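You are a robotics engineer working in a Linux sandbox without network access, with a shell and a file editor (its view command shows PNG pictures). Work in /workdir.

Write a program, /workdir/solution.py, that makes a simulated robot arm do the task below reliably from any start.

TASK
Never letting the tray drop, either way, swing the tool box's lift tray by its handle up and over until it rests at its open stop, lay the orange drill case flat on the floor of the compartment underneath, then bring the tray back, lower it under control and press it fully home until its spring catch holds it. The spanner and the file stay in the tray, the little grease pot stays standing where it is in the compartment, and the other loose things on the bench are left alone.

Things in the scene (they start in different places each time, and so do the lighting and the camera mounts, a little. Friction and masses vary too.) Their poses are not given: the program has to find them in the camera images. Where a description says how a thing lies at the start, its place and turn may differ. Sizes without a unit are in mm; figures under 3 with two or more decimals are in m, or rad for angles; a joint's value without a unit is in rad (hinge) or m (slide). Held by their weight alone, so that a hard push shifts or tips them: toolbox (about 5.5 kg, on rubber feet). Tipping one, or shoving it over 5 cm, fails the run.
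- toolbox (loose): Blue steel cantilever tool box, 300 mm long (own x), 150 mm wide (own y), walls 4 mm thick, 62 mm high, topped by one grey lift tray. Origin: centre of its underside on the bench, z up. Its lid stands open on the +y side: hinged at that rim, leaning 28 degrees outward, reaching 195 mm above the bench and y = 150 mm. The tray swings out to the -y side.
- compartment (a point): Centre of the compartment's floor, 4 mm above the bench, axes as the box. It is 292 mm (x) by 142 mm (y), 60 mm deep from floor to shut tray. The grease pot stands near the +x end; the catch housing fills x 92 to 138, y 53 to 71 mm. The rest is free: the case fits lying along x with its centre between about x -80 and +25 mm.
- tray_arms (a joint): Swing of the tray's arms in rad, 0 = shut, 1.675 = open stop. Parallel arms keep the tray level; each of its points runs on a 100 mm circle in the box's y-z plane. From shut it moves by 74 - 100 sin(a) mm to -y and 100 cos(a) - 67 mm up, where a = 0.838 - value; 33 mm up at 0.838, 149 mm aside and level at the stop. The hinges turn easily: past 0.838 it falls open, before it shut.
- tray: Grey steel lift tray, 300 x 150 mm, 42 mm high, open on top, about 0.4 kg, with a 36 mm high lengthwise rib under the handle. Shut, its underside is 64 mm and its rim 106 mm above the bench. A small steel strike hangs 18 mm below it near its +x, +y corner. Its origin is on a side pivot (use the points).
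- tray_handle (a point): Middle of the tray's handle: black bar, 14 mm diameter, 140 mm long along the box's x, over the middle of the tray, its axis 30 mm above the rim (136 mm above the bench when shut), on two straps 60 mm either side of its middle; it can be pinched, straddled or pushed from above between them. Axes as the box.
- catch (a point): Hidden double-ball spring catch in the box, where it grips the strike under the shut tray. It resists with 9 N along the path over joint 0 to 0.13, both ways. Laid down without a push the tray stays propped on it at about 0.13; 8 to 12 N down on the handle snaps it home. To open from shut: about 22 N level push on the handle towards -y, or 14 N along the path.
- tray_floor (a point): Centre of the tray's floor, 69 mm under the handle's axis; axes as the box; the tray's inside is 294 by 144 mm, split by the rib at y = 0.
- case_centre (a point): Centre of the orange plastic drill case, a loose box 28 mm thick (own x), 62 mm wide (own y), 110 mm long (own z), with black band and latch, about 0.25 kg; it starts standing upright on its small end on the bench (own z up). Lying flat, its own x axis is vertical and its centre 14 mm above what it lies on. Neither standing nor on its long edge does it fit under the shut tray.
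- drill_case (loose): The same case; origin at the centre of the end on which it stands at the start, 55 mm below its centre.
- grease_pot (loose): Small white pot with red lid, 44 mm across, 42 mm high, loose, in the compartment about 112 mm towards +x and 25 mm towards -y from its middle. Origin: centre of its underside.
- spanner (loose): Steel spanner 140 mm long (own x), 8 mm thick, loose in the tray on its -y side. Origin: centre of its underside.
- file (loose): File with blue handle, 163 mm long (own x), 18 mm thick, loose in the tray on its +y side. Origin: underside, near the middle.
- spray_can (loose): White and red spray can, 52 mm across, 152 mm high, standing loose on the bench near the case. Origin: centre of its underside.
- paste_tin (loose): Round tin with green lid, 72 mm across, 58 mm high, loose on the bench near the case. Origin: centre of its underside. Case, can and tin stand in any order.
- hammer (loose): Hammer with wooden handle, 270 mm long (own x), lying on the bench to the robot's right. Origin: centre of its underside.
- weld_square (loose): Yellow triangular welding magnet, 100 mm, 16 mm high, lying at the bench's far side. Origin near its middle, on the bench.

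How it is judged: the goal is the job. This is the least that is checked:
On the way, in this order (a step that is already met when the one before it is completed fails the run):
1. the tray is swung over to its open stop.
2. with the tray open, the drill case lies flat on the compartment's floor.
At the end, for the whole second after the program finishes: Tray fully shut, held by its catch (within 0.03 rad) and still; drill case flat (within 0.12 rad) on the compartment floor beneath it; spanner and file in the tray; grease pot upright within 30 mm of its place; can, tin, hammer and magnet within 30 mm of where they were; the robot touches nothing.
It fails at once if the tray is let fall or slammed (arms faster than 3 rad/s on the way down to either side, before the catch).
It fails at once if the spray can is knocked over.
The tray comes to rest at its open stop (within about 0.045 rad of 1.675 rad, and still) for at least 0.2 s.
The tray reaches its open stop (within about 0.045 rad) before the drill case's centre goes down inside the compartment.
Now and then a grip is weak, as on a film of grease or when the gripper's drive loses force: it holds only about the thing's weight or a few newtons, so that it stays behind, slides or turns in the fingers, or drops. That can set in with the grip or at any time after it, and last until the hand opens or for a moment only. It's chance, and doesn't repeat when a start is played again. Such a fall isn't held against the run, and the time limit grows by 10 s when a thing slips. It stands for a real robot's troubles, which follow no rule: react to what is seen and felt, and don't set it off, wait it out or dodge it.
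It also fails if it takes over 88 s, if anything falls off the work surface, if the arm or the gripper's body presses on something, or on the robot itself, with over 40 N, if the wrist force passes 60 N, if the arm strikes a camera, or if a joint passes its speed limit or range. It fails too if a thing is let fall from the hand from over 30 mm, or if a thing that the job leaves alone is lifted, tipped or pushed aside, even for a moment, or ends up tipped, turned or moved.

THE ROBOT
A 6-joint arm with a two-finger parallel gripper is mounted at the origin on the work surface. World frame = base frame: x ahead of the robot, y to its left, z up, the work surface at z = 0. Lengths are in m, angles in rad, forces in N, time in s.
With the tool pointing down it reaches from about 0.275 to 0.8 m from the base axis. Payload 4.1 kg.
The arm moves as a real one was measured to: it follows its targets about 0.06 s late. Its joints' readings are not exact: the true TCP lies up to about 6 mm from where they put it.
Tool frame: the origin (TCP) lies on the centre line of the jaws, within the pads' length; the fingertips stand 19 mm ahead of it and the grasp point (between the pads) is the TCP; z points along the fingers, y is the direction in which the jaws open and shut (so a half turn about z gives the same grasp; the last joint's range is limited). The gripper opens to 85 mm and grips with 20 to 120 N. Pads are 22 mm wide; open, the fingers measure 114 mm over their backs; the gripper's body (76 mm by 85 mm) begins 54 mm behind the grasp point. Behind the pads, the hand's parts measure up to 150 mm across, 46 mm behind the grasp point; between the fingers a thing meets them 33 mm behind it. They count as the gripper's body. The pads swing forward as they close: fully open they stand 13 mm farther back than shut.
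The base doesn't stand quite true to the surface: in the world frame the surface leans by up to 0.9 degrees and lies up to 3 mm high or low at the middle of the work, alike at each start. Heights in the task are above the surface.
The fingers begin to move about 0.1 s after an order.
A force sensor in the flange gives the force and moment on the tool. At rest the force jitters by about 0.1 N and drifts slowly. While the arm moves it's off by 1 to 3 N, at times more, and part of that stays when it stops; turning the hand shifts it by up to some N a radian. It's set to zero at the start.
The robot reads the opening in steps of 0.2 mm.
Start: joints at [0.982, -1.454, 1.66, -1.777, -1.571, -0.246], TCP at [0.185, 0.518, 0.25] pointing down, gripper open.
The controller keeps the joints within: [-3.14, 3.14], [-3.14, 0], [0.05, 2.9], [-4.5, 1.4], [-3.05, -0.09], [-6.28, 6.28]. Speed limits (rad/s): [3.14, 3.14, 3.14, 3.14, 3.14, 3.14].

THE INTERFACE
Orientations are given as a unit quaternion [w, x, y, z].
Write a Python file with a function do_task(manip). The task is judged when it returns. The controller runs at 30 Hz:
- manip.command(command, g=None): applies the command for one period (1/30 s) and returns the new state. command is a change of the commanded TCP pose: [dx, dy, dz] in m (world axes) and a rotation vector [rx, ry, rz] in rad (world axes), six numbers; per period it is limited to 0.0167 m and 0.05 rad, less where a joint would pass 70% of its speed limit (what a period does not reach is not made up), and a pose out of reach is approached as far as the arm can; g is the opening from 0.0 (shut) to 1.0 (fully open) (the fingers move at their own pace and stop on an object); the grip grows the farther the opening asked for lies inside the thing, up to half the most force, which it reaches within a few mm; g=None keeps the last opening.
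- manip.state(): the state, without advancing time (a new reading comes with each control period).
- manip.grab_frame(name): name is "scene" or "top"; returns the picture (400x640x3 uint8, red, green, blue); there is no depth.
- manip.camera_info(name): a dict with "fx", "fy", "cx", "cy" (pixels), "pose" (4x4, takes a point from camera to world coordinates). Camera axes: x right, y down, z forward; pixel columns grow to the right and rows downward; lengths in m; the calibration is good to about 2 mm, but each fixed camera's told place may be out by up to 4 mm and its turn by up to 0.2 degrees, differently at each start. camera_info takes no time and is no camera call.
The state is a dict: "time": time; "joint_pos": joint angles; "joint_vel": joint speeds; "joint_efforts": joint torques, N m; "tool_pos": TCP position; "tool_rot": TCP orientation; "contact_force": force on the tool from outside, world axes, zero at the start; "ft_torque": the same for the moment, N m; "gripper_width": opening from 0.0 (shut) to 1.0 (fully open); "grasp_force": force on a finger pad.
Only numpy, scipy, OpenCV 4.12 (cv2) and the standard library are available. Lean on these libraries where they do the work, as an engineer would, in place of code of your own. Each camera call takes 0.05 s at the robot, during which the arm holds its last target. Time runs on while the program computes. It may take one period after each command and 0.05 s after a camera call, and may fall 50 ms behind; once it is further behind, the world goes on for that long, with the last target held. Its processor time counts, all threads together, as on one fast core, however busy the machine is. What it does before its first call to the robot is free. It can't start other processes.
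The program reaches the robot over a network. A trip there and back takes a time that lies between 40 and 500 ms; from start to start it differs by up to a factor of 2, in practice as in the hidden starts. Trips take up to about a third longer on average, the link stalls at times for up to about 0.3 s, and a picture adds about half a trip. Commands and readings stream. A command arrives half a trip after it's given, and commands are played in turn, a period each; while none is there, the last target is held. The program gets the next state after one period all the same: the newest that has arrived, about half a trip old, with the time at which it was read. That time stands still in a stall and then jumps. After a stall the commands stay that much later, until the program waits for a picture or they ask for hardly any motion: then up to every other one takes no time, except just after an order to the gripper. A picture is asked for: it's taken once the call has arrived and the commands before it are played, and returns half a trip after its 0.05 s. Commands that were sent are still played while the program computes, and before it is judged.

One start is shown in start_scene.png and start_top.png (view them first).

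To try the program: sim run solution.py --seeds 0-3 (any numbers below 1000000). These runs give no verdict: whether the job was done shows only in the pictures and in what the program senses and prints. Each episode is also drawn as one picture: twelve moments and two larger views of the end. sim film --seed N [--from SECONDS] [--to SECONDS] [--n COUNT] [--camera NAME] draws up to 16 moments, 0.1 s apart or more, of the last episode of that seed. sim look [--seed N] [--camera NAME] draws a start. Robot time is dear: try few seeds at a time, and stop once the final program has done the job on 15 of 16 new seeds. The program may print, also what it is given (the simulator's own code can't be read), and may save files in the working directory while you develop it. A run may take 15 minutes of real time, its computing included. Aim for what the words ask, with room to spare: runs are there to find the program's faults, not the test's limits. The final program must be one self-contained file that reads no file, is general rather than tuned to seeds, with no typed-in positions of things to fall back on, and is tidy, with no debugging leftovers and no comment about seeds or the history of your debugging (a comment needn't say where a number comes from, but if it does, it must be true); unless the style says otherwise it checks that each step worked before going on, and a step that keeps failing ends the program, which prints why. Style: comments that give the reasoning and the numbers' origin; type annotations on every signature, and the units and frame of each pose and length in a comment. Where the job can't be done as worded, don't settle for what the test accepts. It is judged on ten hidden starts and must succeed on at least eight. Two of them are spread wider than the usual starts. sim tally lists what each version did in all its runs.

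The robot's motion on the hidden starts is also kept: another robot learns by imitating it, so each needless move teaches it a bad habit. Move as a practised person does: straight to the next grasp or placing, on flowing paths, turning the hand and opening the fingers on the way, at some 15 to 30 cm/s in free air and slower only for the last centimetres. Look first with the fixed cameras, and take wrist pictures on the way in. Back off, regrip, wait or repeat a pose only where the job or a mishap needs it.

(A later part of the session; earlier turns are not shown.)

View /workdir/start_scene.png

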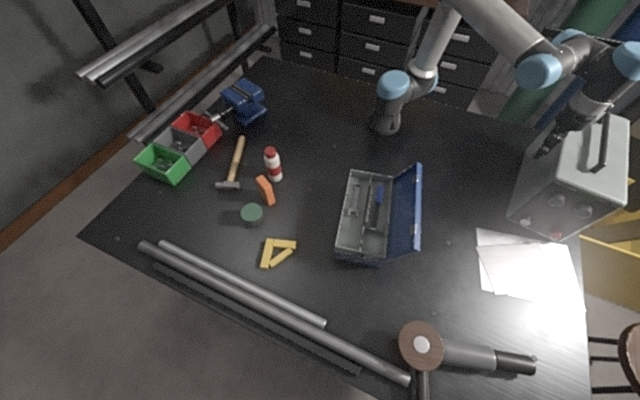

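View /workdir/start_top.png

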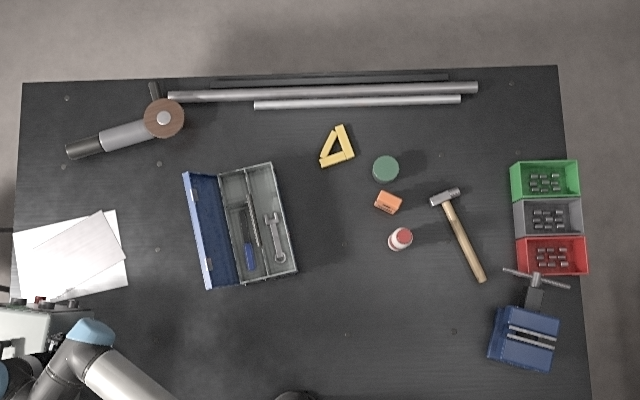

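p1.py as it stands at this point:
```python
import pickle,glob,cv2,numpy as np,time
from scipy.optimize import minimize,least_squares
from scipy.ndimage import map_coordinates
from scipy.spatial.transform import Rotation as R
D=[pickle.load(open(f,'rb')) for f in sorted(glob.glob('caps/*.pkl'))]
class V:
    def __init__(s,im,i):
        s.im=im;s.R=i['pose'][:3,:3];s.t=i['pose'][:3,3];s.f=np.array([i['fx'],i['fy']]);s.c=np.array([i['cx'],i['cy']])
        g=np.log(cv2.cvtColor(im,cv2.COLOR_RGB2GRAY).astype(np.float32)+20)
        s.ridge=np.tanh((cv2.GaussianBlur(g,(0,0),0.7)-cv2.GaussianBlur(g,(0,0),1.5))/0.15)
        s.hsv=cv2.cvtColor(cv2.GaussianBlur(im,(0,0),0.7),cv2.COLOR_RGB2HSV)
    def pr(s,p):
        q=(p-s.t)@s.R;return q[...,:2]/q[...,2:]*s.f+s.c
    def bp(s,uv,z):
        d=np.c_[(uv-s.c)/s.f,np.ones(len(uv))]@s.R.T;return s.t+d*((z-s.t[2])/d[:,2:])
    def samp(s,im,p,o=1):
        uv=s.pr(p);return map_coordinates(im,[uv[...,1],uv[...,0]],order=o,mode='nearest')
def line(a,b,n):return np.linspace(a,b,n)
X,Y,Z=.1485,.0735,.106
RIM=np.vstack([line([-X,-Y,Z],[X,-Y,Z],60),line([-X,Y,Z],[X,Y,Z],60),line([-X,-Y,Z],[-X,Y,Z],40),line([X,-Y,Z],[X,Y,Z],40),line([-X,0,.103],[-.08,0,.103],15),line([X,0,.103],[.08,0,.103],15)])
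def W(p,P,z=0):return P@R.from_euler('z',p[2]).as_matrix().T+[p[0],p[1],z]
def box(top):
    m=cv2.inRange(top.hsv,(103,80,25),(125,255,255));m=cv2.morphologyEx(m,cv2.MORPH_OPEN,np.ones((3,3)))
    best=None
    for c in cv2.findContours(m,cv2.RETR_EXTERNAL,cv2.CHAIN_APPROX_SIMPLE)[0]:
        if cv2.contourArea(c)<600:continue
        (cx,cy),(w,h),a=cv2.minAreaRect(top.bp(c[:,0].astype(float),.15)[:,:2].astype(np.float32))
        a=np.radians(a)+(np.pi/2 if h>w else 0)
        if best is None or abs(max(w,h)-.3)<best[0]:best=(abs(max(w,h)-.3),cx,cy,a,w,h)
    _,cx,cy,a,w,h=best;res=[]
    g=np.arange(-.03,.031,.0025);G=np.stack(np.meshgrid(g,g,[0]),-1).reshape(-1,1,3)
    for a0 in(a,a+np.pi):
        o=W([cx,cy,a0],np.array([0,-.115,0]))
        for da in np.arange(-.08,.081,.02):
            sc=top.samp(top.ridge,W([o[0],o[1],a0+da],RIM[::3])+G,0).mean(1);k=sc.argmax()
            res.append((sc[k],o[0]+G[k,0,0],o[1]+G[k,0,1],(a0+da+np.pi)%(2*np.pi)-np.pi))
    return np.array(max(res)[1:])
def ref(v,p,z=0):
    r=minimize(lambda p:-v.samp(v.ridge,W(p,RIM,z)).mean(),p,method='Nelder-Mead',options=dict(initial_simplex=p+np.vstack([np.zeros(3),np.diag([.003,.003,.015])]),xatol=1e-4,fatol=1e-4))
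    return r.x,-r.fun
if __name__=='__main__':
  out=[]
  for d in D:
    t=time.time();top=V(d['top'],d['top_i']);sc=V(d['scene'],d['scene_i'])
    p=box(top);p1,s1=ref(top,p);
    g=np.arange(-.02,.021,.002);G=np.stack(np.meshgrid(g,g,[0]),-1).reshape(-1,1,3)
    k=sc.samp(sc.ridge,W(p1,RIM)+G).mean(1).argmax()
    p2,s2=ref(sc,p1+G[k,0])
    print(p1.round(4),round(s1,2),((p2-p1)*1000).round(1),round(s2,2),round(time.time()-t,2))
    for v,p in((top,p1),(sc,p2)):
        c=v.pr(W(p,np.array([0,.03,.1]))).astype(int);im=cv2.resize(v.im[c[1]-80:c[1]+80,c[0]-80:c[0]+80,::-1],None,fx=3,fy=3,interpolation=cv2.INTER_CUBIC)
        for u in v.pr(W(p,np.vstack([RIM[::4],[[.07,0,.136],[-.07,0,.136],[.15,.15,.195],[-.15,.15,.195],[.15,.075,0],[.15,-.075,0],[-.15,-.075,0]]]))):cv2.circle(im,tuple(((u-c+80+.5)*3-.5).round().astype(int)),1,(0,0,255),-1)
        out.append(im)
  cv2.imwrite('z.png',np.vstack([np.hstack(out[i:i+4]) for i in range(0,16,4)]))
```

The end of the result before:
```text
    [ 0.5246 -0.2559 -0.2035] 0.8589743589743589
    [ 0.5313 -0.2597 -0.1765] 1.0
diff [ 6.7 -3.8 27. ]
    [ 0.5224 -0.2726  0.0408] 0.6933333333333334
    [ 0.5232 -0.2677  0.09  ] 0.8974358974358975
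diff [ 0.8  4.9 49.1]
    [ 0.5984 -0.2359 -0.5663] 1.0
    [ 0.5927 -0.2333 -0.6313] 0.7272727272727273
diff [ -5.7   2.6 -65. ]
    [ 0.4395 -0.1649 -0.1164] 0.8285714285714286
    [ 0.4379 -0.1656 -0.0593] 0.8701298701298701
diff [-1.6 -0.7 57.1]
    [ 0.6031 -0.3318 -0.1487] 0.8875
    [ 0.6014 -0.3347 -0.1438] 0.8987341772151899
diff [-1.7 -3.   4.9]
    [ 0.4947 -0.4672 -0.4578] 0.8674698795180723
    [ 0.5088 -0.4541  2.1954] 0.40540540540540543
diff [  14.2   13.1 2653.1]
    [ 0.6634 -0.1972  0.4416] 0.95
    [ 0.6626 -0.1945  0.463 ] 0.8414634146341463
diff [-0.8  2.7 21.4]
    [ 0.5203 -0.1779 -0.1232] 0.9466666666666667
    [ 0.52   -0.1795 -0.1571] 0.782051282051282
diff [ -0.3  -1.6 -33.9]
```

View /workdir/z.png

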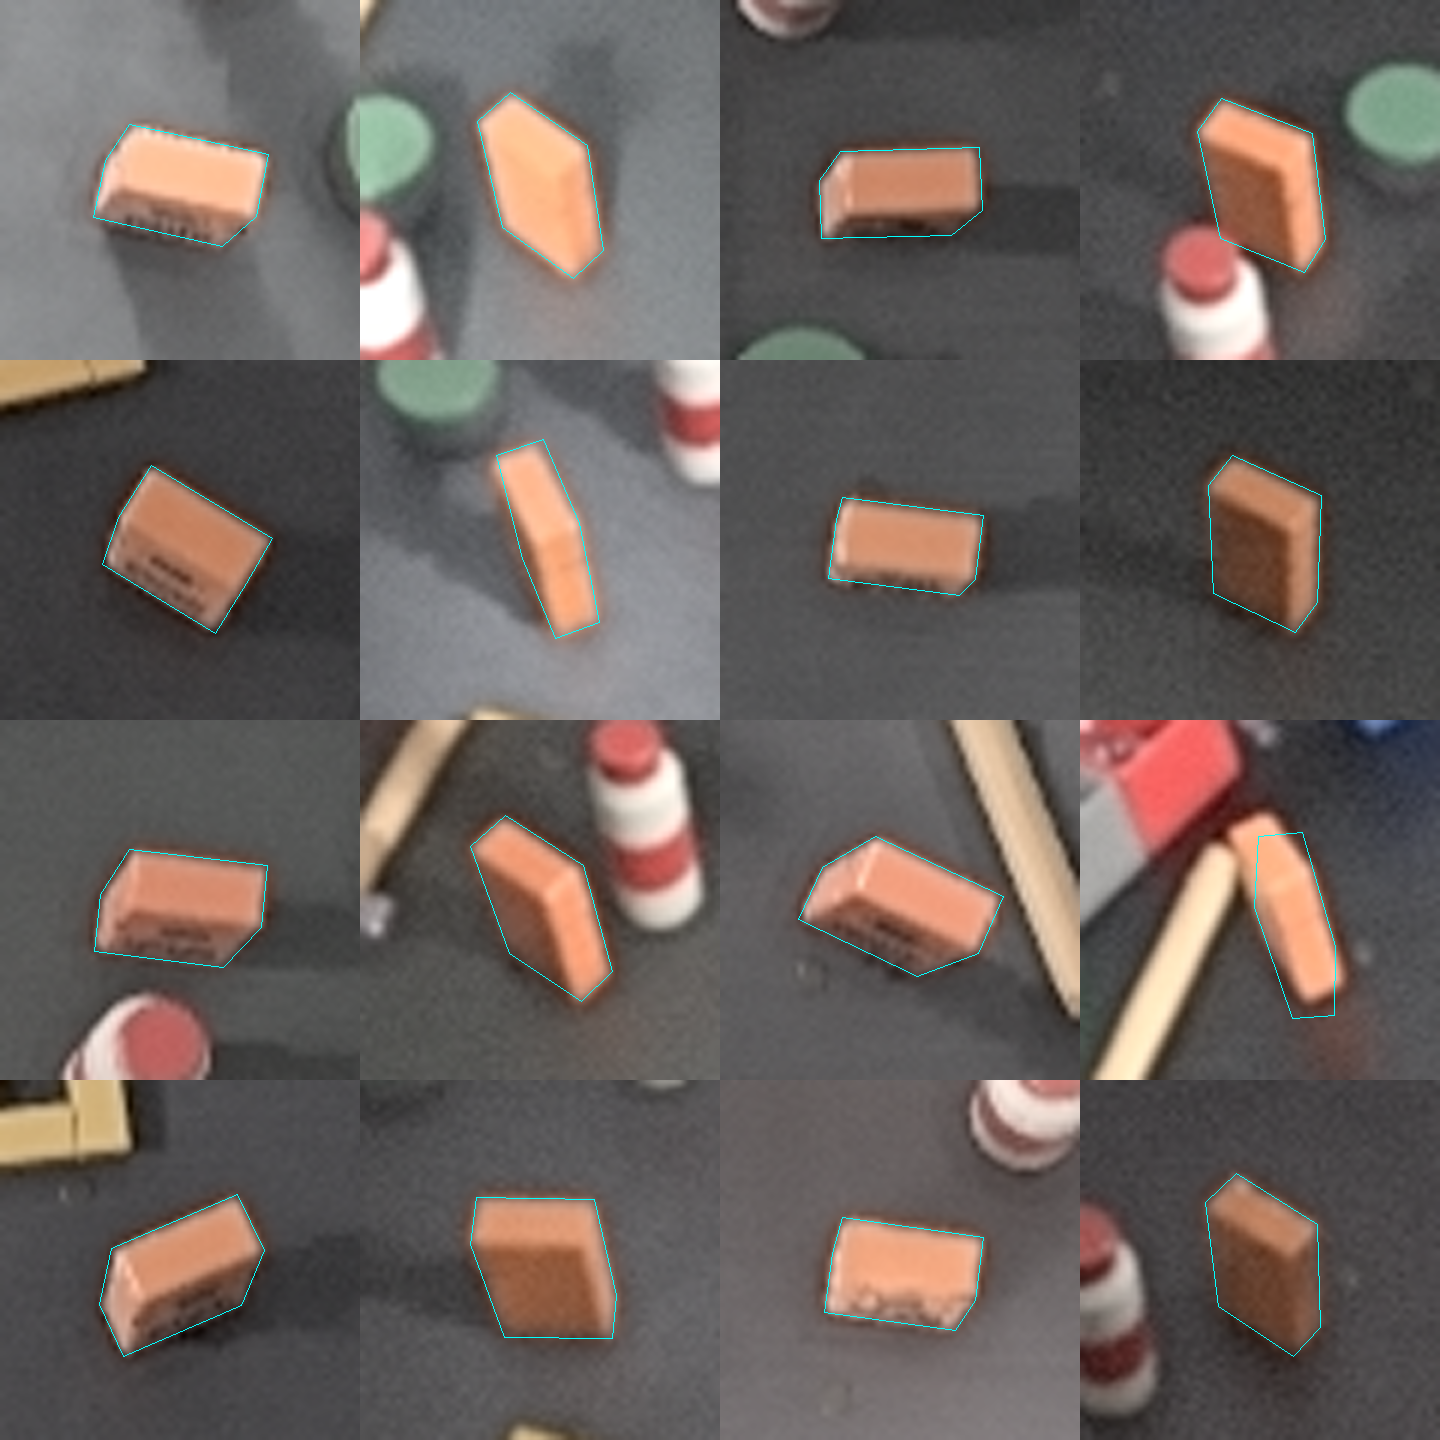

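```bash
cd /workdir; python3 - <<'E'
s=open('p1.py').read().split("if __name__")[0].replace("D=[pickle.load(open(f,'rb')) for f in sorted(glob.glob('caps/*.pkl'))]","")
s+='''
def do_task(m):
    top=V(m.grab_frame('top'),m.camera_info('top'));sc=V(m.grab_frame('scene'),m.camera_info('scene'))
    p1,_=ref(top,box(top));g=np.arange(-.02,.021,.002);G=np.stack(np.meshgrid(g,g,[0]),-1).reshape(-1,1,3)
    p2,_=ref(sc,p1+G[sc.samp(sc.ridge,W(p1,RIM)+G).mean(1).argmax(),0]);p=(p1+p2)/2;print(p1,p2)
    B=R.from_euler('z',p[2]);s=m.state();cur=[s['tool_pos'].copy(),R.from_quat(s['tool_rot'],scalar_first=True)]
    h=np.array([p[0],p[1],.136]);Rg=min((B*R.from_euler('x',np.pi),B*R.from_euler('y',np.pi)),key=lambda r:(r*cur[1].inv()).magnitude())
    L=[]
    def step(P,Q,w):
        s=m.command(np.r_[P-cur[0],(Q*cur[1].inv()).as_rotvec()],w/85);cur[:]=[P,Q]
        L.append(np.r_[s['time'],B.inv().apply(P-h)*1e3,B.inv().apply(s['tool_pos']-h)*1e3,B.inv().apply(s['contact_force']),w,s['gripper_width']*85,s['grasp_force'],B.inv().apply(s['ft_torque'])]);return s
    def go(P,Q,w,n):
        a,b=cur;r=(Q*b.inv()).as_rotvec()
        for i in range(1,n+1):
            t=.5-.5*np.cos(np.pi*i/n);step(a+(P-a)*t,R.from_rotvec(r*t)*b,w)
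    go(h+[0,0,.11],Rg,45,70);go(h,Rg,45,25);go(h,Rg,32,15)
    f0=L[-1][7:10].copy();w=32
    while w>8:
        w-=.2;step(h,Rg,w)
        if abs(L[-1][8]-f0[1])>12:break
    go(h,Rg,w,12)
    P=h.copy()
    for i in range(120):
        f=L[-1][8]-f0[1];P=P+B.apply([0,np.clip(f*2e-5,-2e-4,2e-4),0])
        if abs(f)<6 and L[-1][12]<25:w-=.15
        step(P,Rg,w)
    for dz in(.001,0,-.001,0):go(P+B.apply([0,dz,0]),Rg,w,5);go(P+B.apply([0,dz,0]),Rg,w,8)
    for v in np.linspace(0,1.675,130):
        a=.838-v;step(P+B.apply([0,-.0743+.1*np.sin(a),.1*np.cos(a)-.0669]),Rg,w)
        if np.linalg.norm(L[-1][7:10]-f0)>40:break
    go(cur[0],Rg,w,15)
    for x in np.linspace(w,30,25):step(cur[0],Rg,x)
    np.save(f'/workdir/exp_{p[1]:.2f}.npy',np.array(L))
'''
open('exp.py','w').write(s)
E
sim run exp.py --seeds 0-1; python3 -c "import matplotlib"; ls *.npy
```

```text
seed 0: ran (20.27 s, 0.07 s of it while the program computed)
  peaks (forces smoothed over 0.04 s; joint_speed as a share of its limit): {'wrist_N': 16.32, 'joint_speed': 0.21}
  printed:
    [ 0.56233244  0.18733123 -0.29491711] [ 0.56105281  0.18719898 -0.29044381]
seed 1: ran (21.31 s, 0.07 s of it while the program computed)
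  peaks (forces smoothed over 0.04 s; joint_speed as a share of its limit): {'wrist_N': 16.05, 'joint_speed': 0.23}
  printed:
    [0.55733379 0.13456085 0.27010583] [0.56475817 0.13079134 0.2710619 ]
seed 0 drawn, picture: /workdir/pics/film_10_0.png
seed 1 drawn, picture: /workdir/pics/film_10_1.png
2 run
exp_0.13.npy
exp_0.19.npy
Traceback (most recent call last):
  File "<string>", line 1, in <module>
    import matplotlib
ModuleNotFoundError: No module named 'matplotlib'
```

```bash
cd /workdir; python3 -c "
import numpy as np
np.set_printoptions(linewidth=200,precision=1,suppress=True)
for f in ('exp_0.13.npy','exp_0.19.npy'):
  L=np.load(f);print(f)
  for r in L[80::5]:print('%.2f'%r[0],r[1:4],r[4:7],r[7:10],r[10:13],r[13:]*10)
"
```

View /workdir/pics/film_10_1.png

```text
exp_0.13.npy
3.09 [ 0.   0.  65.3] [ 0.2 -0.1 97.2] [-4.1  0.8  0. ] [45.  44.9  0. ] [ 0.1  0.3 -0. ]
3.26 [ 0.   0.  31.6] [ 0.1 -0.  68.3] [-3.3  0.8  0. ] [45.  44.9  0. ] [0.1 0.2 0. ]
3.43 [0.  0.  6.8] [-0.   0.  32.7] [-3.5  0.2  0.4] [45.  44.9  0. ] [0. 0. 0.]
3.60 [0. 0. 0.] [-0.2  0.   7.3] [-3.9  0.3 -1.6] [32.  44.9  0. ] [ 0.   0.3 -0.1]
3.76 [0. 0. 0.] [-0.2  0.1 -0.3] [-3.8  0.7 -0.7] [32.  44.9  0. ] [ 0.4  0.4 -0.1]
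3.93 [0. 0. 0.] [ 0. -0. -0.] [-4.  1. -0.] [32. 32.  0.] [0.  0.2 0.1]
4.11 [0. 0. 0.] [-0.  0. -0.] [-3.6  0.9 -0.1] [31.8 32.   0. ] [ 0.1  0.3 -0. ]
4.27 [0. 0. 0.] [-0.  0. -0.] [-4.   0.9 -0.1] [30.8 32.   0. ] [0.1 0.4 0. ]
4.43 [0. 0. 0.] [0. 0. 0.] [-3.8  0.9 -0. ] [29.8 31.1  0. ] [ 0.2  0.3 -0.1]
4.59 [0. 0. 0.] [-0.  0.  0.] [-3.9  0.9 -0.3] [28.8 30.2  0. ] [-0.   0.3 -0. ]
4.77 [0. 0. 0.] [-0.  0. -0.] [-3.8  1.2 -0.2] [27.8 29.2  0. ] [0.1 0.2 0. ]
4.93 [0. 0. 0.] [-0. -0. -0.] [-3.9  1.  -0.1] [26.8 28.1  0. ] [ 0.2  0.4 -0.2]
5.09 [0. 0. 0.] [-0.  0.  0.] [-4.   0.9 -0. ] [25.8 27.3  0. ] [0.1 0.2 0.1]
5.27 [0. 0. 0.] [-0.  0. -0.] [-4.   1.1 -0.1] [24.8 26.1  0. ] [-0.1  0.2  0. ]
5.43 [0. 0. 0.] [ 0.  0. -0.] [-3.8  0.8 -0.1] [23.8 25.1  0. ] [-0.1  0.1 -0.1]
5.58 [0. 0. 0.] [-0.  0.  0.] [-4.   0.8 -0.1] [22.8 24.3  0. ] [ 0.   0.2 -0.1]
5.78 [0. 0. 0.] [ 0. -0. -0.] [-4.1  1.1 -0. ] [21.8 23.   0. ] [ 0.1  0.3 -0.1]
5.92 [0. 0. 0.] [-0.  0.  0.] [-4.   0.7 -0.1] [20.8 22.2  0. ] [ 0.1  0.1 -0. ]
6.10 [0. 0. 0.] [-0.  0. -0.] [-4.   1.   0.2] [19.8 21.1  0. ] [0.2 0.3 0.1]
6.26 [0. 0. 0.] [-0. -0.  0.] [-4.   1.  -0.2] [18.8 20.3  0. ] [0.1 0.2 0. ]
6.43 [0. 0. 0.] [0. 0. 0.] [-3.7  1.1  0.1] [17.8 19.1  0. ] [ 0.   0.4 -0.1]
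6.58 [0. 0. 0.] [ 0. -0.  0.] [-4.   0.8 -0. ] [16.8 18.2  0. ] [ 0.1  0.2 -0. ]
6.76 [0. 0. 0.] [ 0.   0.2 -0. ] [-4.   3.   0.5] [15.8 17.2  1. ] [5.2 0.3 0.2]
6.93 [0. 0. 0.] [-0.   0.5 -0. ] [-4.   6.3  1. ] [14.8 16.2  2.6] [13.6  0.2  0.4]
7.10 [0. 0. 0.] [0.  0.8 0. ] [-4.   8.7  1.7] [13.8 15.3  4. ] [20.7  0.6  0.4]
7.27 [0. 0. 0.] [0.  1.1 0. ] [-4.1 11.3  2.5] [12.8 14.3  5.4] [27.8  0.6  0.4]
7.43 [0. 0. 0.] [0.  1.2 0.1] [-4.5 12.3  3.9] [11.8 13.3 13.6] [29.9  2.1  1. ]
7.60 [0. 0. 0.] [0.1 1.3 0.1] [-5.  12.4  4.4] [10.8 12.8 32.5] [30.3  2.9  1.4]
7.77 [0. 0. 0.] [0.  1.3 0.2] [-5.4 12.4  5.2] [ 9.8 12.2 52.9] [30.5  3.5  1.8]
7.94 [0. 0. 0.] [0.1 1.3 0.2] [-5.3 12.3  5.1] [ 8.8 12.  58.4] [30.4  3.6  1.8]
8.09 [0. 0. 0.] [0.1 1.3 0.2] [-5.4 12.2  5.2] [ 7.8 12.  58.4] [30.4  3.6  1.8]
8.27 [0. 0. 0.] [0.1 1.3 0.2] [-5.4 12.3  4.8] [ 7.8 12.  58.4] [30.3  3.8  1.7]
8.43 [0. 0. 0.] [0.1 1.3 0.2] [-5.3 12.5  5. ] [ 7.8 12.  58.4] [30.3  3.8  1.8]
8.61 [0.  0.6 0. ] [0.1 1.3 0.2] [-5.4 12.4  5.2] [ 7.8 12.  58.4] [30.4  3.7  1.7]
8.77 [0.  1.6 0. ] [0.  1.6 0.1] [-4.5  8.4  3.5] [ 7.8 12.  58.4] [21.   2.1  1.8]
8.93 [0.  2.1 0. ] [0.1 1.9 0.2] [-4.9  2.6  2.6] [ 7.8 12.  58.4] [5.6 2.1 2. ]
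9.10 [0.  2.1 0. ] [0.  2.1 0.1] [-4.8 -0.2  2.3] [ 7.8 12.  58.5] [-1.6  2.   2. ]
9.26 [0. 2. 0.] [0.1 2.  0.2] [-4.7  0.2  2.5] [ 7.8 12.  58.5] [-0.6  1.9  2. ]
9.43 [0.  1.9 0. ] [0.  1.9 0.1] [-4.8  0.6  2.3] [ 7.8 12.  58.5] [-0.2  2.1  1.7]
9.61 [0.  1.9 0. ] [0.1 1.9 0.2] [-4.8  0.9  2.5] [ 7.8 12.  58.5] [1.  2.  1.8]
9.76 [0.  1.9 0. ] [0.  1.9 0.2] [-4.9  1.   2.6] [ 7.8 12.  58.5] [1.3 2.1 1.9]
9.93 [0.  1.9 0. ] [0.  1.9 0.1] [-4.8  1.   2.6] [ 7.8 12.  58.5] [1.3 2.1 1.9]
10.10 [0.  1.9 0. ] [0.1 1.9 0.2] [-4.9  1.1  2.4] [ 7.8 12.  58.5] [1.1 2.2 1.9]
10.28 [0.  1.9 0. ] [0.1 1.9 0.2] [-4.7  1.   2.3] [ 7.8 12.  58.5] [1.4 2.1 1.9]
10.43 [-0.   1.9  0. ] [0.  2.  0.2] [-4.7  1.   2.7] [ 7.8 12.  58.5] [1.4 2.  1.9]
10.60 [-0.   1.9  0. ] [0.  2.  0.2] [-4.7  0.8  2.5] [ 7.8 12.  58.5] [1.2 2.  1.9]
10.76 [0.  1.9 0. ] [0.  2.  0.1] [-4.9  1.   2.5] [ 7.8 12.  58.5] [1.4 2.1 1.7]
10.93 [0.  1.9 0. ] [0.1 1.9 0.2] [-4.9  0.8  2.5] [ 7.8 12.  58.5] [1.3 2.  1.9]
11.10 [-0.   1.9  0. ] [0.  2.  0.1] [-4.7  0.9  2.7] [ 7.8 12.  58.5] [1.2 2.1 1.8]
11.24 [-0.   1.9  0. ] [0.1 1.9 0.2] [-4.7  1.1  2.3] [ 7.8 12.  58.5] [1.3 1.9 1.8]
11.43 [0.  1.9 0. ] [0.1 2.  0.1] [-4.9  1.1  2.5] [ 7.8 12.  58.5] [1.3 2.1 2. ]
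11.60 [-0.   1.9  0. ] [0.  2.  0.2] [-4.6  1.   2.6] [ 7.8 12.  58.5] [1.5 2.  1.7]
11.76 [-0.   1.9  0. ] [0.  2.  0.2] [-4.6  1.   2.6] [ 7.8 12.  58.5] [1.4 2.1 1.8]
11.93 [-0.   1.9  0. ] [0.1 2.  0.2] [-4.7  0.9  2.5] [ 7.8 12.  58.5] [1.3 2.  2. ]
12.10 [-0.   1.9  0. ] [0.1 2.  0.2] [-4.7  1.   2.4] [ 7.8 12.  58.5] [1.4 1.9 1.7]
12.27 [-0.   1.9  0. ] [0.1 1.9 0.2] [-4.7  0.9  2.4] [ 7.8 12.  58.5] [1.2 2.2 1.9]
12.43 [-0.   1.9  0. ] [0.  2.  0.2] [-4.7  0.9  2.6] [ 7.8 12.  58.5] [1.3 2.1 1.9]
12.59 [-0.   2.6  0. ] [0.  2.  0.1] [-4.6  1.2  2.6] [ 7.8 12.  58.5] [1.4 2.1 1.9]
12.75 [-0.   2.9  0. ] [0.  2.3 0.2] [-4.9 -4.   1.8] [ 7.8 12.  58.5] [-10.6   1.5   2. ]
12.93 [-0.   2.9  0. ] [0.  2.3 0.1] [-4.7 -4.9  1.5] [ 7.8 12.  58.5] [-13.8   1.6   2.2]
13.09 [-0.   1.9  0. ] [0.1 2.3 0.2] [-4.5 -4.4  1.5] [ 7.8 12.  58.5] [-12.8   1.8   2.1]
13.26 [-0.   1.9  0. ] [0.1 1.9 0.2] [-4.9  1.3  2.6] [ 7.8 12.  58.6] [1.9 2.  1.9]
13.43 [-0.   1.6  0. ] [0.1 1.9 0.2] [-4.8  1.   2.6] [ 7.8 12.  58.6] [1.2 2.1 1.7]
13.59 [-0.   0.9  0. ] [0.  1.8 0.1] [-4.8  4.3  3.2] [ 7.8 12.  58.7] [10.4  2.1  1.8]
13.77 [-0.   0.9  0. ] [0.1 1.6 0.1] [-4.8  7.3  3.4] [ 7.8 12.  58.8] [17.2  2.4  1.6]
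13.93 [-0.   1.8  0. ] [0.1 1.6 0.1] [-4.8  7.2  3.2] [ 7.8 12.  58.8] [17.   2.5  1.6]
14.11 [-0.   1.9  0. ] [0.1 2.  0.2] [-4.7  0.8  2.5] [ 7.8 12.  58.7] [1.2 1.9 1.9]
14.27 [-0.   1.9 -0. ] [0.  2.  0.1] [-4.6  1.2  2.5] [ 7.8 12.  58.7] [2.1 2.1 2.3]
14.43 [-0.  -2.6  4.7] [-0.1  1.7  0.5] [-1.2  4.6 -5.7] [ 7.8 12.  58.4] [ 9.3 -6.7  1.9]
14.60 [-0.  -7.3  9.1] [-0.1 -1.8  4.1] [  3.2   8.7 -11.6] [ 7.8 12.  58.5] [ 20.1 -16.6   1.6]
14.77 [ -0.  -12.4  13.1] [-0.  -7.3  9.2] [-2.6  3.7 -3. ] [ 7.8 12.  59.4] [ 7.7 -2.7  2.1]
14.93 [ -0.  -17.7  16.8] [ -0.  -12.3  13.1] [-2.5  4.5 -2.9] [ 7.8 12.  59.4] [ 9.3 -4.3  1.9]
15.10 [ -0.  -23.3  20.2] [ -0.  -17.6  16.8] [-2.7  3.5 -2.2] [ 7.8 12.  59.4] [ 9.4 -4.   2. ]
15.27 [ -0.  -29.   23.2] [  0.  -23.2  20.2] [-2.4  4.7 -2.3] [ 7.8 12.  59.5] [ 9.  -3.8  1.9]
15.43 [ -0.  -35.   25.8] [  0.  -29.   23.2] [-2.5  3.7 -1.2] [ 7.8 12.  59.5] [ 8.6 -3.5  1.7]
15.53 [ -0.  -41.1  28.1] [  0.  -32.6  24.8] [-2.5  4.  -1.8] [ 7.8 12.  59.5] [ 8.3 -3.5  1.9]
15.76 [ -0.  -47.3  29.9] [  0.  -39.2  27.5] [-2.2  4.2 -1.9] [ 7.8 12.  59.6] [ 7.5 -4.   1.6]
15.94 [ -0.  -53.6  31.3] [  0.1 -46.1  29.6] [-1.9  2.8 -1.1] [ 7.8 12.  59.6] [ 6.5 -4.1  1.9]
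16.10 [ -0.  -60.   32.3] [  0.1 -52.2  31. ] [-2.4  2.4 -1.2] [ 7.8 12.  59.6] [ 5.6 -4.4  1.8]
16.27 [ -0.  -66.5  32.9] [  0.1 -58.6  32.1] [-1.8  3.1 -1.3] [ 7.8 12.  59.6] [ 4.7 -4.7  1.9]
16.43 [ -0.  -73.   33.1] [  0.1 -65.1  32.8] [-1.5  2.1 -1.1] [ 7.8 12.  59.6] [ 3.8 -5.5  1.8]
16.59 [ -0.  -79.5  32.8] [  0.1 -71.3  33. ] [-1.2  2.  -1.4] [ 7.8 12.  59.6] [ 3.1 -6.9  1.9]
16.77 [ -0.  -85.9  32.2] [  0.2 -78.1  32.9] [-0.6  1.3 -1.7] [ 7.8 12.  59.5] [ 2.6 -8.2  1.9]
16.93 [ -0.  -92.3  31.1] [  0.2 -84.6  32.3] [ 0.1  1.3 -1.7] [ 7.8 12.  59.5] [ 1.9 -9.4  2. ]
17.10 [ -0.  -98.6  29.6] [  0.2 -91.   31.3] [ 0.3  1.4 -2.5] [ 7.8 12.  59.5] [  1.2 -10.2   1.8]
17.27 [  -0.  -104.8   27.7] [  0.2 -97.4  29.8] [ 0.5  0.5 -2.9] [ 7.8 12.  59.5] [  0.9 -11.6   1.8]
17.42 [  -0.  -110.9   25.4] [   0.3 -103.    28.2] [ 1.   0.8 -3.1] [ 7.8 12.  59.4] [  0.2 -12.5   1.8]
17.60 [  -0.  -116.8   22.7] [   0.3 -109.7   25.8] [ 1.6  0.8 -3. ] [ 7.8 12.  59.4] [  0.5 -13.8   1.9]
17.77 [  -0.  -122.5   19.6] [   0.3 -115.6   23.2] [ 1.7  0.9 -3.4] [ 7.8 12.  59.4] [  0.1 -14.9   1.9]
17.91 [  -0.  -128.    16.2] [   0.3 -120.6   20.6] [ 2.6  0.7 -3.8] [ 7.8 12.  59.4] [  0.3 -16.    1.7]
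18.10 [  -0.  -133.3   12.4] [   0.3 -126.9   16.7] [ 3.5  0.5 -3.9] [ 7.8 12.  59.4] [  0.2 -17.1   1.7]
18.27 [  -0.  -138.3    8.3] [   0.4 -132.2   13. ] [ 3.6  0.6 -4.1] [ 7.8 12.  59.3] [  0.2 -18.    1.5]
18.43 [  -0.  -143.1    3.8] [   0.4 -137.     9.2] [ 3.5  0.9 -4.2] [ 7.8 12.  59.3] [  0.2 -18.8   1.7]
18.61 [  -0.  -146.7    0.1] [   0.4 -142.3    4.4] [ 4.4  1.1 -4.5] [ 7.8 12.  59.3] [  0.4 -20.1   1.8]
18.77 [  -0.  -146.7    0.1] [   0.4 -146.3    0.2] [ 5.7 -0.2 -5.3] [ 7.8 12.  59.3] [ -2.3 -23.4   2.3]
18.93 [  -0.  -146.7    0.1] [   0.4 -146.5   -0.1] [ 5.1  0.  -5.7] [ 7.8 12.  59.2] [ -1.1 -22.2   1.7]
19.09 [  -0.  -146.7    0.1] [   0.4 -146.5   -0.1] [ 5.  -0.2 -5.8] [ 7.8 12.  59.2] [ -1.4 -22.2   1.7]
19.27 [  -0.  -146.7    0.1] [   0.4 -146.5   -0.1] [ 4.9 -0.3 -5.9] [12.4 12.  59.2] [ -1.3 -22.3   1.7]
19.43 [  -0.  -146.7    0.1] [   0.4 -146.5   -0.1] [ 5.  -0.1 -5.8] [17.1 12.  59.2] [ -1.4 -22.1   1.9]
19.57 [  -0.  -146.7    0.1] [   0.  -146.6   -0.1] [-3.8  0.5 -0. ] [21.7 15.1  0. ] [ 0.   0.4 -0.1]
19.77 [  -0.  -146.7    0.1] [  -0.  -146.7    0. ] [-4.   0.5 -0.2] [26.3 20.6  0. ] [ 0.3  0.1 -0.2]
exp_0.19.npy
3.17 [ 0.  -0.  65.3] [ 0.2  0.1 98.3] [ 6.7 -5.5  0.3] [45.  44.9  0. ] [-1.9 -2.2 -0.9]
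3.31 [ 0.   0.  31.6] [ 0.1  0.1 74.9] [ 7.9 -6.   0.2] [45.  44.9  0. ] [-1.9 -2.3 -0.8]
3.49 [0.  0.  6.8] [-0.   0.  37.6] [ 6.8 -4.8 -0.7] [45.  44.9  0. ] [-2.  -2.3 -0.9]
3.64 [0. 0. 0.] [-0.1 -0.1 12.3] [ 6.6 -5.8 -1.7] [32.  44.9  0. ] [-1.9 -2.6 -0.9]
3.83 [0. 0. 0.] [-0.2 -0.1 -0.3] [ 7.1 -5.8 -0.2] [32.  44.9  0. ] [-1.9 -2.3 -0.8]
4.00 [0. 0. 0.] [-0. -0. -0.] [ 6.7 -5.4  0. ] [32.  32.1  0. ] [-1.8 -2.3 -0.6]
4.16 [0. 0. 0.] [-0.  0.  0.] [ 7.  -5.7  0.2] [31.8 32.   0. ] [-1.7 -2.4 -0.8]
4.33 [0. 0. 0.] [-0.  0. -0.] [ 6.9 -5.5 -0. ] [30.8 32.   0. ] [-1.9 -2.4 -0.8]
4.49 [0. 0. 0.] [-0.  0.  0.] [ 6.8 -5.4 -0.1] [29.8 31.3  0. ] [-1.8 -2.2 -0.7]
4.67 [0. 0. 0.] [-0.  0.  0.] [ 7.  -5.6 -0. ] [28.8 30.2  0. ] [-1.9 -2.5 -0.9]
4.83 [0. 0. 0.] [-0.  0.  0.] [ 6.8 -5.5  0.1] [27.8 29.2  0. ] [-1.9 -2.3 -0.7]
5.00 [0. 0. 0.] [-0. -0.  0.] [ 6.8 -5.4  0.2] [26.8 28.2  0. ] [-1.7 -2.4 -0.8]
5.17 [0. 0. 0.] [-0. -0. -0.] [ 6.9 -5.8  0.1] [25.8 27.3  0. ] [-1.9 -2.2 -0.9]
5.33 [0. 0. 0.] [-0. -0.  0.] [ 6.9 -5.6  0.3] [24.8 26.3  0. ] [-1.7 -2.2 -0.9]
5.49 [0. 0. 0.] [-0.  0.  0.] [ 7.1 -5.5  0.2] [23.8 25.3  0. ] [-1.9 -2.3 -0.9]
5.67 [0. 0. 0.] [-0.  0. -0.] [ 6.9 -5.5  0.3] [22.8 24.2  0. ] [-1.9 -2.4 -0.9]
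5.83 [0. 0. 0.] [-0. -0.  0.] [ 6.9 -5.5  0. ] [21.8 23.2  0. ] [-1.9 -2.4 -1. ]
6.00 [0. 0. 0.] [-0.  0.  0.] [ 7.2 -5.4  0.2] [20.8 22.2  0. ] [-1.8 -2.4 -0.8]
6.15 [0. 0. 0.] [-0.  0.  0.] [ 7.1 -5.3  0.1] [19.8 21.3  0.1] [-1.3 -2.3 -0.5]
6.33 [0. 0. 0.] [-0.   0.2  0. ] [ 7.5 -2.3 -0.2] [18.8 20.3  1.6] [ 6.2 -3.5 -0.5]
6.50 [0. 0. 0.] [-0.   0.5  0.1] [ 8.   0.9 -0.6] [17.8 19.3  3.1] [13.7 -5.1 -0.5]
6.66 [0. 0. 0.] [-0.   0.8  0.2] [8.4 3.2 0.3] [16.8 18.3  4.2] [19.7 -5.7 -0.3]
6.83 [0. 0. 0.] [-0.   1.   0.3] [7.9 5.1 0.9] [15.8 17.4  5.2] [24.9 -5.4 -0.3]
6.99 [0. 0. 0.] [-0.   1.2  0.5] [8.5 7.4 1.8] [15.  16.4  6.3] [30.5 -6.  -0.1]
7.17 [0. 0. 0.] [0.  1.4 0.6] [8.2 9.6 2.5] [15.  15.4  7.4] [35.9 -5.9 -0.3]
7.31 [0. 0. 0.] [-0.   1.5  0.6] [8.6 9.8 2.2] [15.  15.1  7.5] [36.5 -6.3 -0.1]
7.50 [0.  0.8 0. ] [-0.   1.5  0.6] [8.5 9.6 2.3] [15.  15.1  7.5] [36.5 -6.2 -0.1]
7.65 [0.  1.8 0. ] [-0.   1.8  0.6] [7.6 5.9 2.7] [15.  15.1  5.7] [27.  -4.1 -0.1]
7.82 [0.  2.7 0. ] [-0.   2.4  0.4] [7.7 2.4 0.8] [15.  15.1  3.7] [17.1 -4.  -0.4]
8.00 [0.  3.3 0. ] [-0.1  3.   0.1] [ 7.2 -2.8  0.7] [14.7 15.1  1.2] [ 4.6 -2.7 -0.5]
8.17 [0.  3.5 0. ] [-0.   3.3  0. ] [ 7.  -5.3 -0. ] [14.  14.9  0. ] [-1.9 -2.3 -0.8]
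8.33 [0.  3.5 0. ] [-0.   3.6  0. ] [ 7.3 -4.9  0.1] [13.2 14.3  0.4] [ 0.2 -2.4 -0.7]
8.49 [0.  3.6 0. ] [0.  3.6 0.1] [ 7.3 -4.7  0.3] [12.5 13.6  6.8] [-0.2 -2.5  0. ]
8.66 [-0.   3.7  0. ] [-0.   3.7  0.1] [ 6.7 -5.6  0.8] [11.7 13.1 19.4] [-2.1 -1.5  0.8]
8.83 [-0.   3.6  0. ] [-0.   3.7  0.1] [ 6.4 -6.1  1.5] [11.3 12.7 34.1] [-3.2 -0.9  1.2]
8.97 [-0.   3.6  0. ] [-0.   3.7  0.1] [ 6.6 -6.2  1.7] [11.3 12.3 46.3] [-3.2 -0.7  1.3]
9.17 [-0.   3.5  0. ] [0.  3.6 0.2] [ 6.7 -5.8  1.7] [11.3 12.3 49.4] [-2.6 -1.5  1.4]
9.33 [-0.   3.5  0. ] [0.  3.6 0.1] [ 6.9 -5.5  1.5] [11.3 12.3 49.4] [-2.2 -2.   1.4]
9.45 [-0.   3.5  0. ] [0.  3.6 0.1] [ 6.9 -5.4  1.4] [11.3 12.3 49.4] [-1.7 -2.1  1.2]
9.67 [-0.   3.5  0. ] [0.  3.6 0.1] [ 6.7 -5.6  1.4] [11.3 12.3 49.4] [-1.7 -2.1  1.4]
9.83 [-0.   3.5  0. ] [0.  3.6 0.1] [ 6.9 -5.6  1.6] [11.3 12.3 49.4] [-1.5 -1.9  1.4]
10.00 [-0.   3.5  0. ] [0.  3.6 0.1] [ 7.  -5.5  1.5] [11.3 12.3 49.4] [-1.7 -2.1  1.3]
10.16 [-0.   3.5  0. ] [0.  3.6 0.1] [ 7.  -5.4  1.5] [11.3 12.3 49.4] [-1.7 -2.1  1.2]
10.33 [-0.   3.5  0. ] [0.  3.6 0.1] [ 7.  -5.4  1.4] [11.3 12.3 49.4] [-1.7 -2.   1.4]
10.50 [-0.   3.5  0. ] [0.  3.6 0.1] [ 6.9 -5.4  1.7] [11.3 12.3 49.4] [-2.1 -1.6  1.2]
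10.65 [-0.   3.5  0. ] [0.  3.6 0.1] [ 6.9 -5.4  1.7] [11.3 12.3 49.4] [-1.7 -1.9  1.4]
10.82 [-0.   3.5  0. ] [0.  3.6 0.1] [ 6.8 -5.4  1.5] [11.3 12.3 49.4] [-1.8 -1.9  1.2]
10.99 [-0.   3.5  0. ] [0.  3.6 0.2] [ 6.6 -5.4  1.5] [11.3 12.3 49.4] [-1.8 -1.8  1.2]
11.17 [-0.   3.5  0. ] [0.  3.6 0.1] [ 6.7 -5.6  1.6] [11.3 12.3 49.4] [-1.7 -1.9  1.1]
11.33 [-0.   3.5  0. ] [0.  3.6 0.1] [ 6.8 -5.5  1.5] [11.3 12.3 49.4] [-1.6 -1.8  1.3]
11.47 [-0.   4.4  0. ] [0.  3.6 0.2] [ 6.9 -5.5  1.4] [11.3 12.3 49.4] [-1.8 -1.8  1.2]
11.66 [-0.   4.5  0. ] [0.  3.9 0.1] [  5.  -12.3   4. ] [11.3 12.3 49.7] [-18.8   3.    1.3]
11.82 [-0.   4.4  0. ] [0.  4.  0.1] [  4.7 -12.6   4.1] [11.3 12.3 49.7] [-20.1   3.8   1.5]
11.99 [-0.   3.5  0. ] [0.1 3.9 0.1] [  5.  -11.5   3.6] [11.3 12.3 49.7] [-17.3   3.    1.3]
12.17 [-0.   3.5  0. ] [0.  3.6 0.1] [ 6.9 -5.3  1.3] [11.3 12.3 49.5] [-1.4 -2.2  1.3]
12.30 [-0.   2.9  0. ] [0.  3.6 0.2] [ 6.8 -5.4  1.3] [11.3 12.3 49.5] [-1.7 -1.9  1.1]
12.50 [-0.   2.5  0. ] [-0.   3.3  0.1] [8.3 0.  0.1] [11.3 12.3 49.4] [11.6 -4.9  1.2]
12.63 [-0.   2.5  0. ] [-0.   3.2  0.2] [ 8.9  2.1 -0.4] [11.3 12.3 49.4] [17.  -6.9  1.1]
12.82 [-0.   3.5  0. ] [-0.   3.2  0.2] [ 8.9  1.7 -0.7] [11.3 12.3 49.4] [16.1 -6.7  1. ]
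13.00 [-0.   3.5  0. ] [-0.   3.7  0.1] [ 6.9 -5.5  1.6] [11.3 12.3 49.6] [-1.6 -1.6  1.4]
13.17 [-0.   2.7  1. ] [-0.   3.6  0.2] [ 6.8 -5.   1.7] [11.3 12.3 49.6] [-0.9 -1.2  1.4]
13.33 [-0.  -1.9  5.6] [-0.1  2.8  0.9] [11.   0.5 -7.1] [11.3 12.3 48.9] [ 13.  -12.6   1.4]
13.50 [-0.  -6.7  9.9] [-0.1 -1.4  5.2] [11.3  1.4 -6.9] [11.3 12.3 49.1] [ 14.7 -14.3   1.3]
13.66 [ -0.  -11.8  13.9] [ 0.  -6.4  9.6] [ 9.9 -2.1 -4.3] [11.3 12.3 49.4] [ 6.7 -9.4  1.2]
13.82 [ -0.  -17.2  17.5] [  0.  -11.2  13.4] [10.  -2.4 -3.9] [11.3 12.3 49.4] [  6.5 -10.1   1.2]
13.99 [ -0.  -22.8  20.8] [  0.1 -16.8  17.3] [ 9.8 -2.2 -3. ] [11.3 12.3 49.4] [  6.1 -10.4   1.4]
14.15 [ -0.  -28.6  23.8] [  0.1 -21.6  20.1] [10.2 -1.7 -3.6] [11.3 12.3 49.4] [  5.3 -11.3   1.3]
14.32 [ -0.  -34.6  26.3] [  0.1 -27.7  23.3] [10.9 -2.6 -3.9] [11.3 12.3 49.4] [  4.7 -12.1   1.3]
14.48 [ -0.  -40.7  28.5] [  0.1 -33.3  25.8] [11.1 -2.9 -3.5] [11.3 12.3 49.4] [  4.1 -12.9   1.5]
14.66 [ -0.  -46.9  30.2] [  0.2 -39.8  28.1] [11.3 -3.4 -4.1] [11.3 12.3 49.4] [  3.1 -13.9   1.2]
14.82 [ -0.  -53.3  31.6] [  0.2 -46.   29.9] [11.7 -3.5 -3.9] [11.3 12.3 49.4] [  2.4 -15.2   1.3]
15.00 [ -0.  -59.7  32.5] [  0.3 -52.7  31.4] [12.3 -4.  -4.6] [11.3 12.3 49.4] [  2.  -16.3   1.4]
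15.15 [ -0.  -66.2  33. ] [  0.3 -58.5  32.3] [12.6 -4.  -4.8] [11.3 12.3 49.4] [  1.5 -18.3   1.5]
15.32 [ -0.  -72.7  33.1] [  0.3 -65.3  32.8] [13.6 -4.1 -5.5] [11.3 12.3 49.3] [  1.1 -20.    1.3]
15.50 [ -0.  -79.2  32.7] [  0.4 -71.9  33. ] [14.8 -4.5 -5.5] [11.3 12.3 49.3] [  0.7 -21.5   1.3]
15.67 [ -0.  -85.6  32. ] [  0.4 -78.3  32.7] [16.  -3.9 -6.8] [11.3 12.3 49.2] [  0.9 -23.4   1. ]
15.83 [ -0.  -92.   30.8] [  0.4 -84.8  32. ] [16.1 -3.9 -6.9] [11.3 12.3 49.2] [  1.  -25.3   1.3]
16.00 [ -0.  -98.3  29.2] [  0.4 -91.2  30.8] [16.9 -3.8 -7.4] [11.3 12.3 49.1] [  1.7 -27.4   1.2]
16.17 [  -0.  -104.5   27.3] [  0.5 -97.5  29.3] [17.8 -3.7 -8.6] [11.3 12.3 49. ] [  2.3 -29.4   1.1]
16.33 [  -0.  -110.5   24.9] [   0.5 -103.7   27.4] [18.4 -3.2 -9. ] [11.3 12.3 48.9] [  3.5 -31.2   1.4]
16.50 [  -0.  -116.4   22.1] [   0.5 -109.7   25. ] [ 19.3  -2.2 -10.2] [11.3 12.3 48.8] [  5.1 -32.7   1.2]
16.67 [  -0. -122.   19.] [   0.5 -114.4   22.9] [17.9 -2.4 -9. ] [11.3 12.3 48.9] [  5.  -30.3   1.3]
16.83 [  -0.  -127.5   15.4] [   0.4 -120.1   19.8] [18.2 -1.9 -9.7] [11.3 12.3 48.8] [  6.  -30.4   1.1]
16.99 [  -0.  -132.7   11.6] [   0.4 -125.3   16.6] [18.2 -2.2 -9.5] [11.3 12.3 48.8] [  6.7 -29.9   0.9]
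17.14 [  -0.  -137.7    7.4] [   0.4 -130.1   13.3] [17.8 -1.1 -9.2] [11.3 12.3 48.8] [  7.4 -29.6   1.1]
17.33 [  -0.  -142.4    2.9] [   0.4 -135.9    8.7] [17.8 -1.4 -9.6] [11.3 12.3 48.8] [  7.9 -29.2   0.9]
17.50 [  -0.  -145.     0.1] [   0.4 -140.6    4.3] [17.5 -1.4 -9.3] [11.3 12.3 48.8] [  8.  -28.9   1. ]
17.64 [  -0.  -145.     0.1] [   0.4 -144.4    0.5] [ 18.2  -1.8 -10. ] [11.3 12.3 48.8] [  7.  -30.    0.9]
17.82 [  -0.  -145.     0.1] [   0.4 -144.9   -0.1] [17.2 -2.  -9.3] [11.3 12.3 48.8] [  6.4 -28.3   0.8]
18.00 [  -0.  -145.     0.1] [   0.4 -144.9   -0.1] [17.1 -1.9 -9.2] [12.  12.3 48.8] [  6.3 -28.2   0.7]
18.16 [  -0.  -145.     0.1] [   0.4 -144.9   -0.1] [17.1 -2.1 -9.3] [15.9 12.3 48.8] [  6.4 -28.2   0.9]
18.33 [  -0.  -145.     0.1] [   0.1 -145.1   -0.1] [ 6.9 -5.6 -0.1] [19.8 14.6  0. ] [-1.8 -2.  -0.8]
18.48 [  -0.  -145.     0.1] [  -0.  -145.     0.1] [ 7.1 -5.5  0. ] [23.8 18.   0. ] [-1.8 -2.4 -0.7]
18.64 [  -0.  -145.     0.1] [  -0.  -145.     0.1] [ 6.8 -5.7  0.2] [27.7 20.1  0. ] [-1.9 -2.4 -0.8]
```

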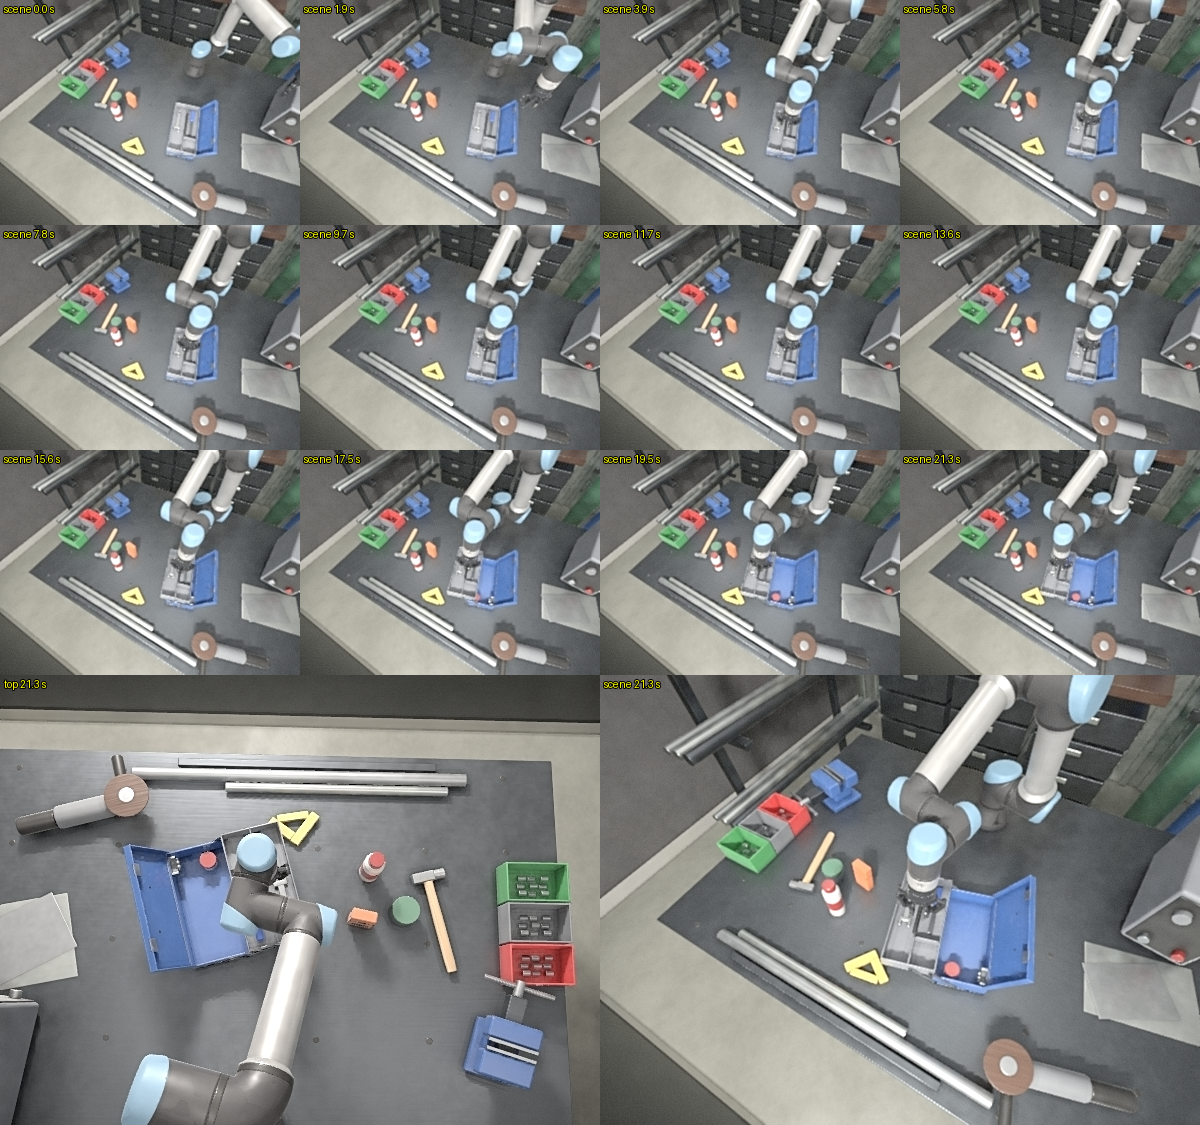

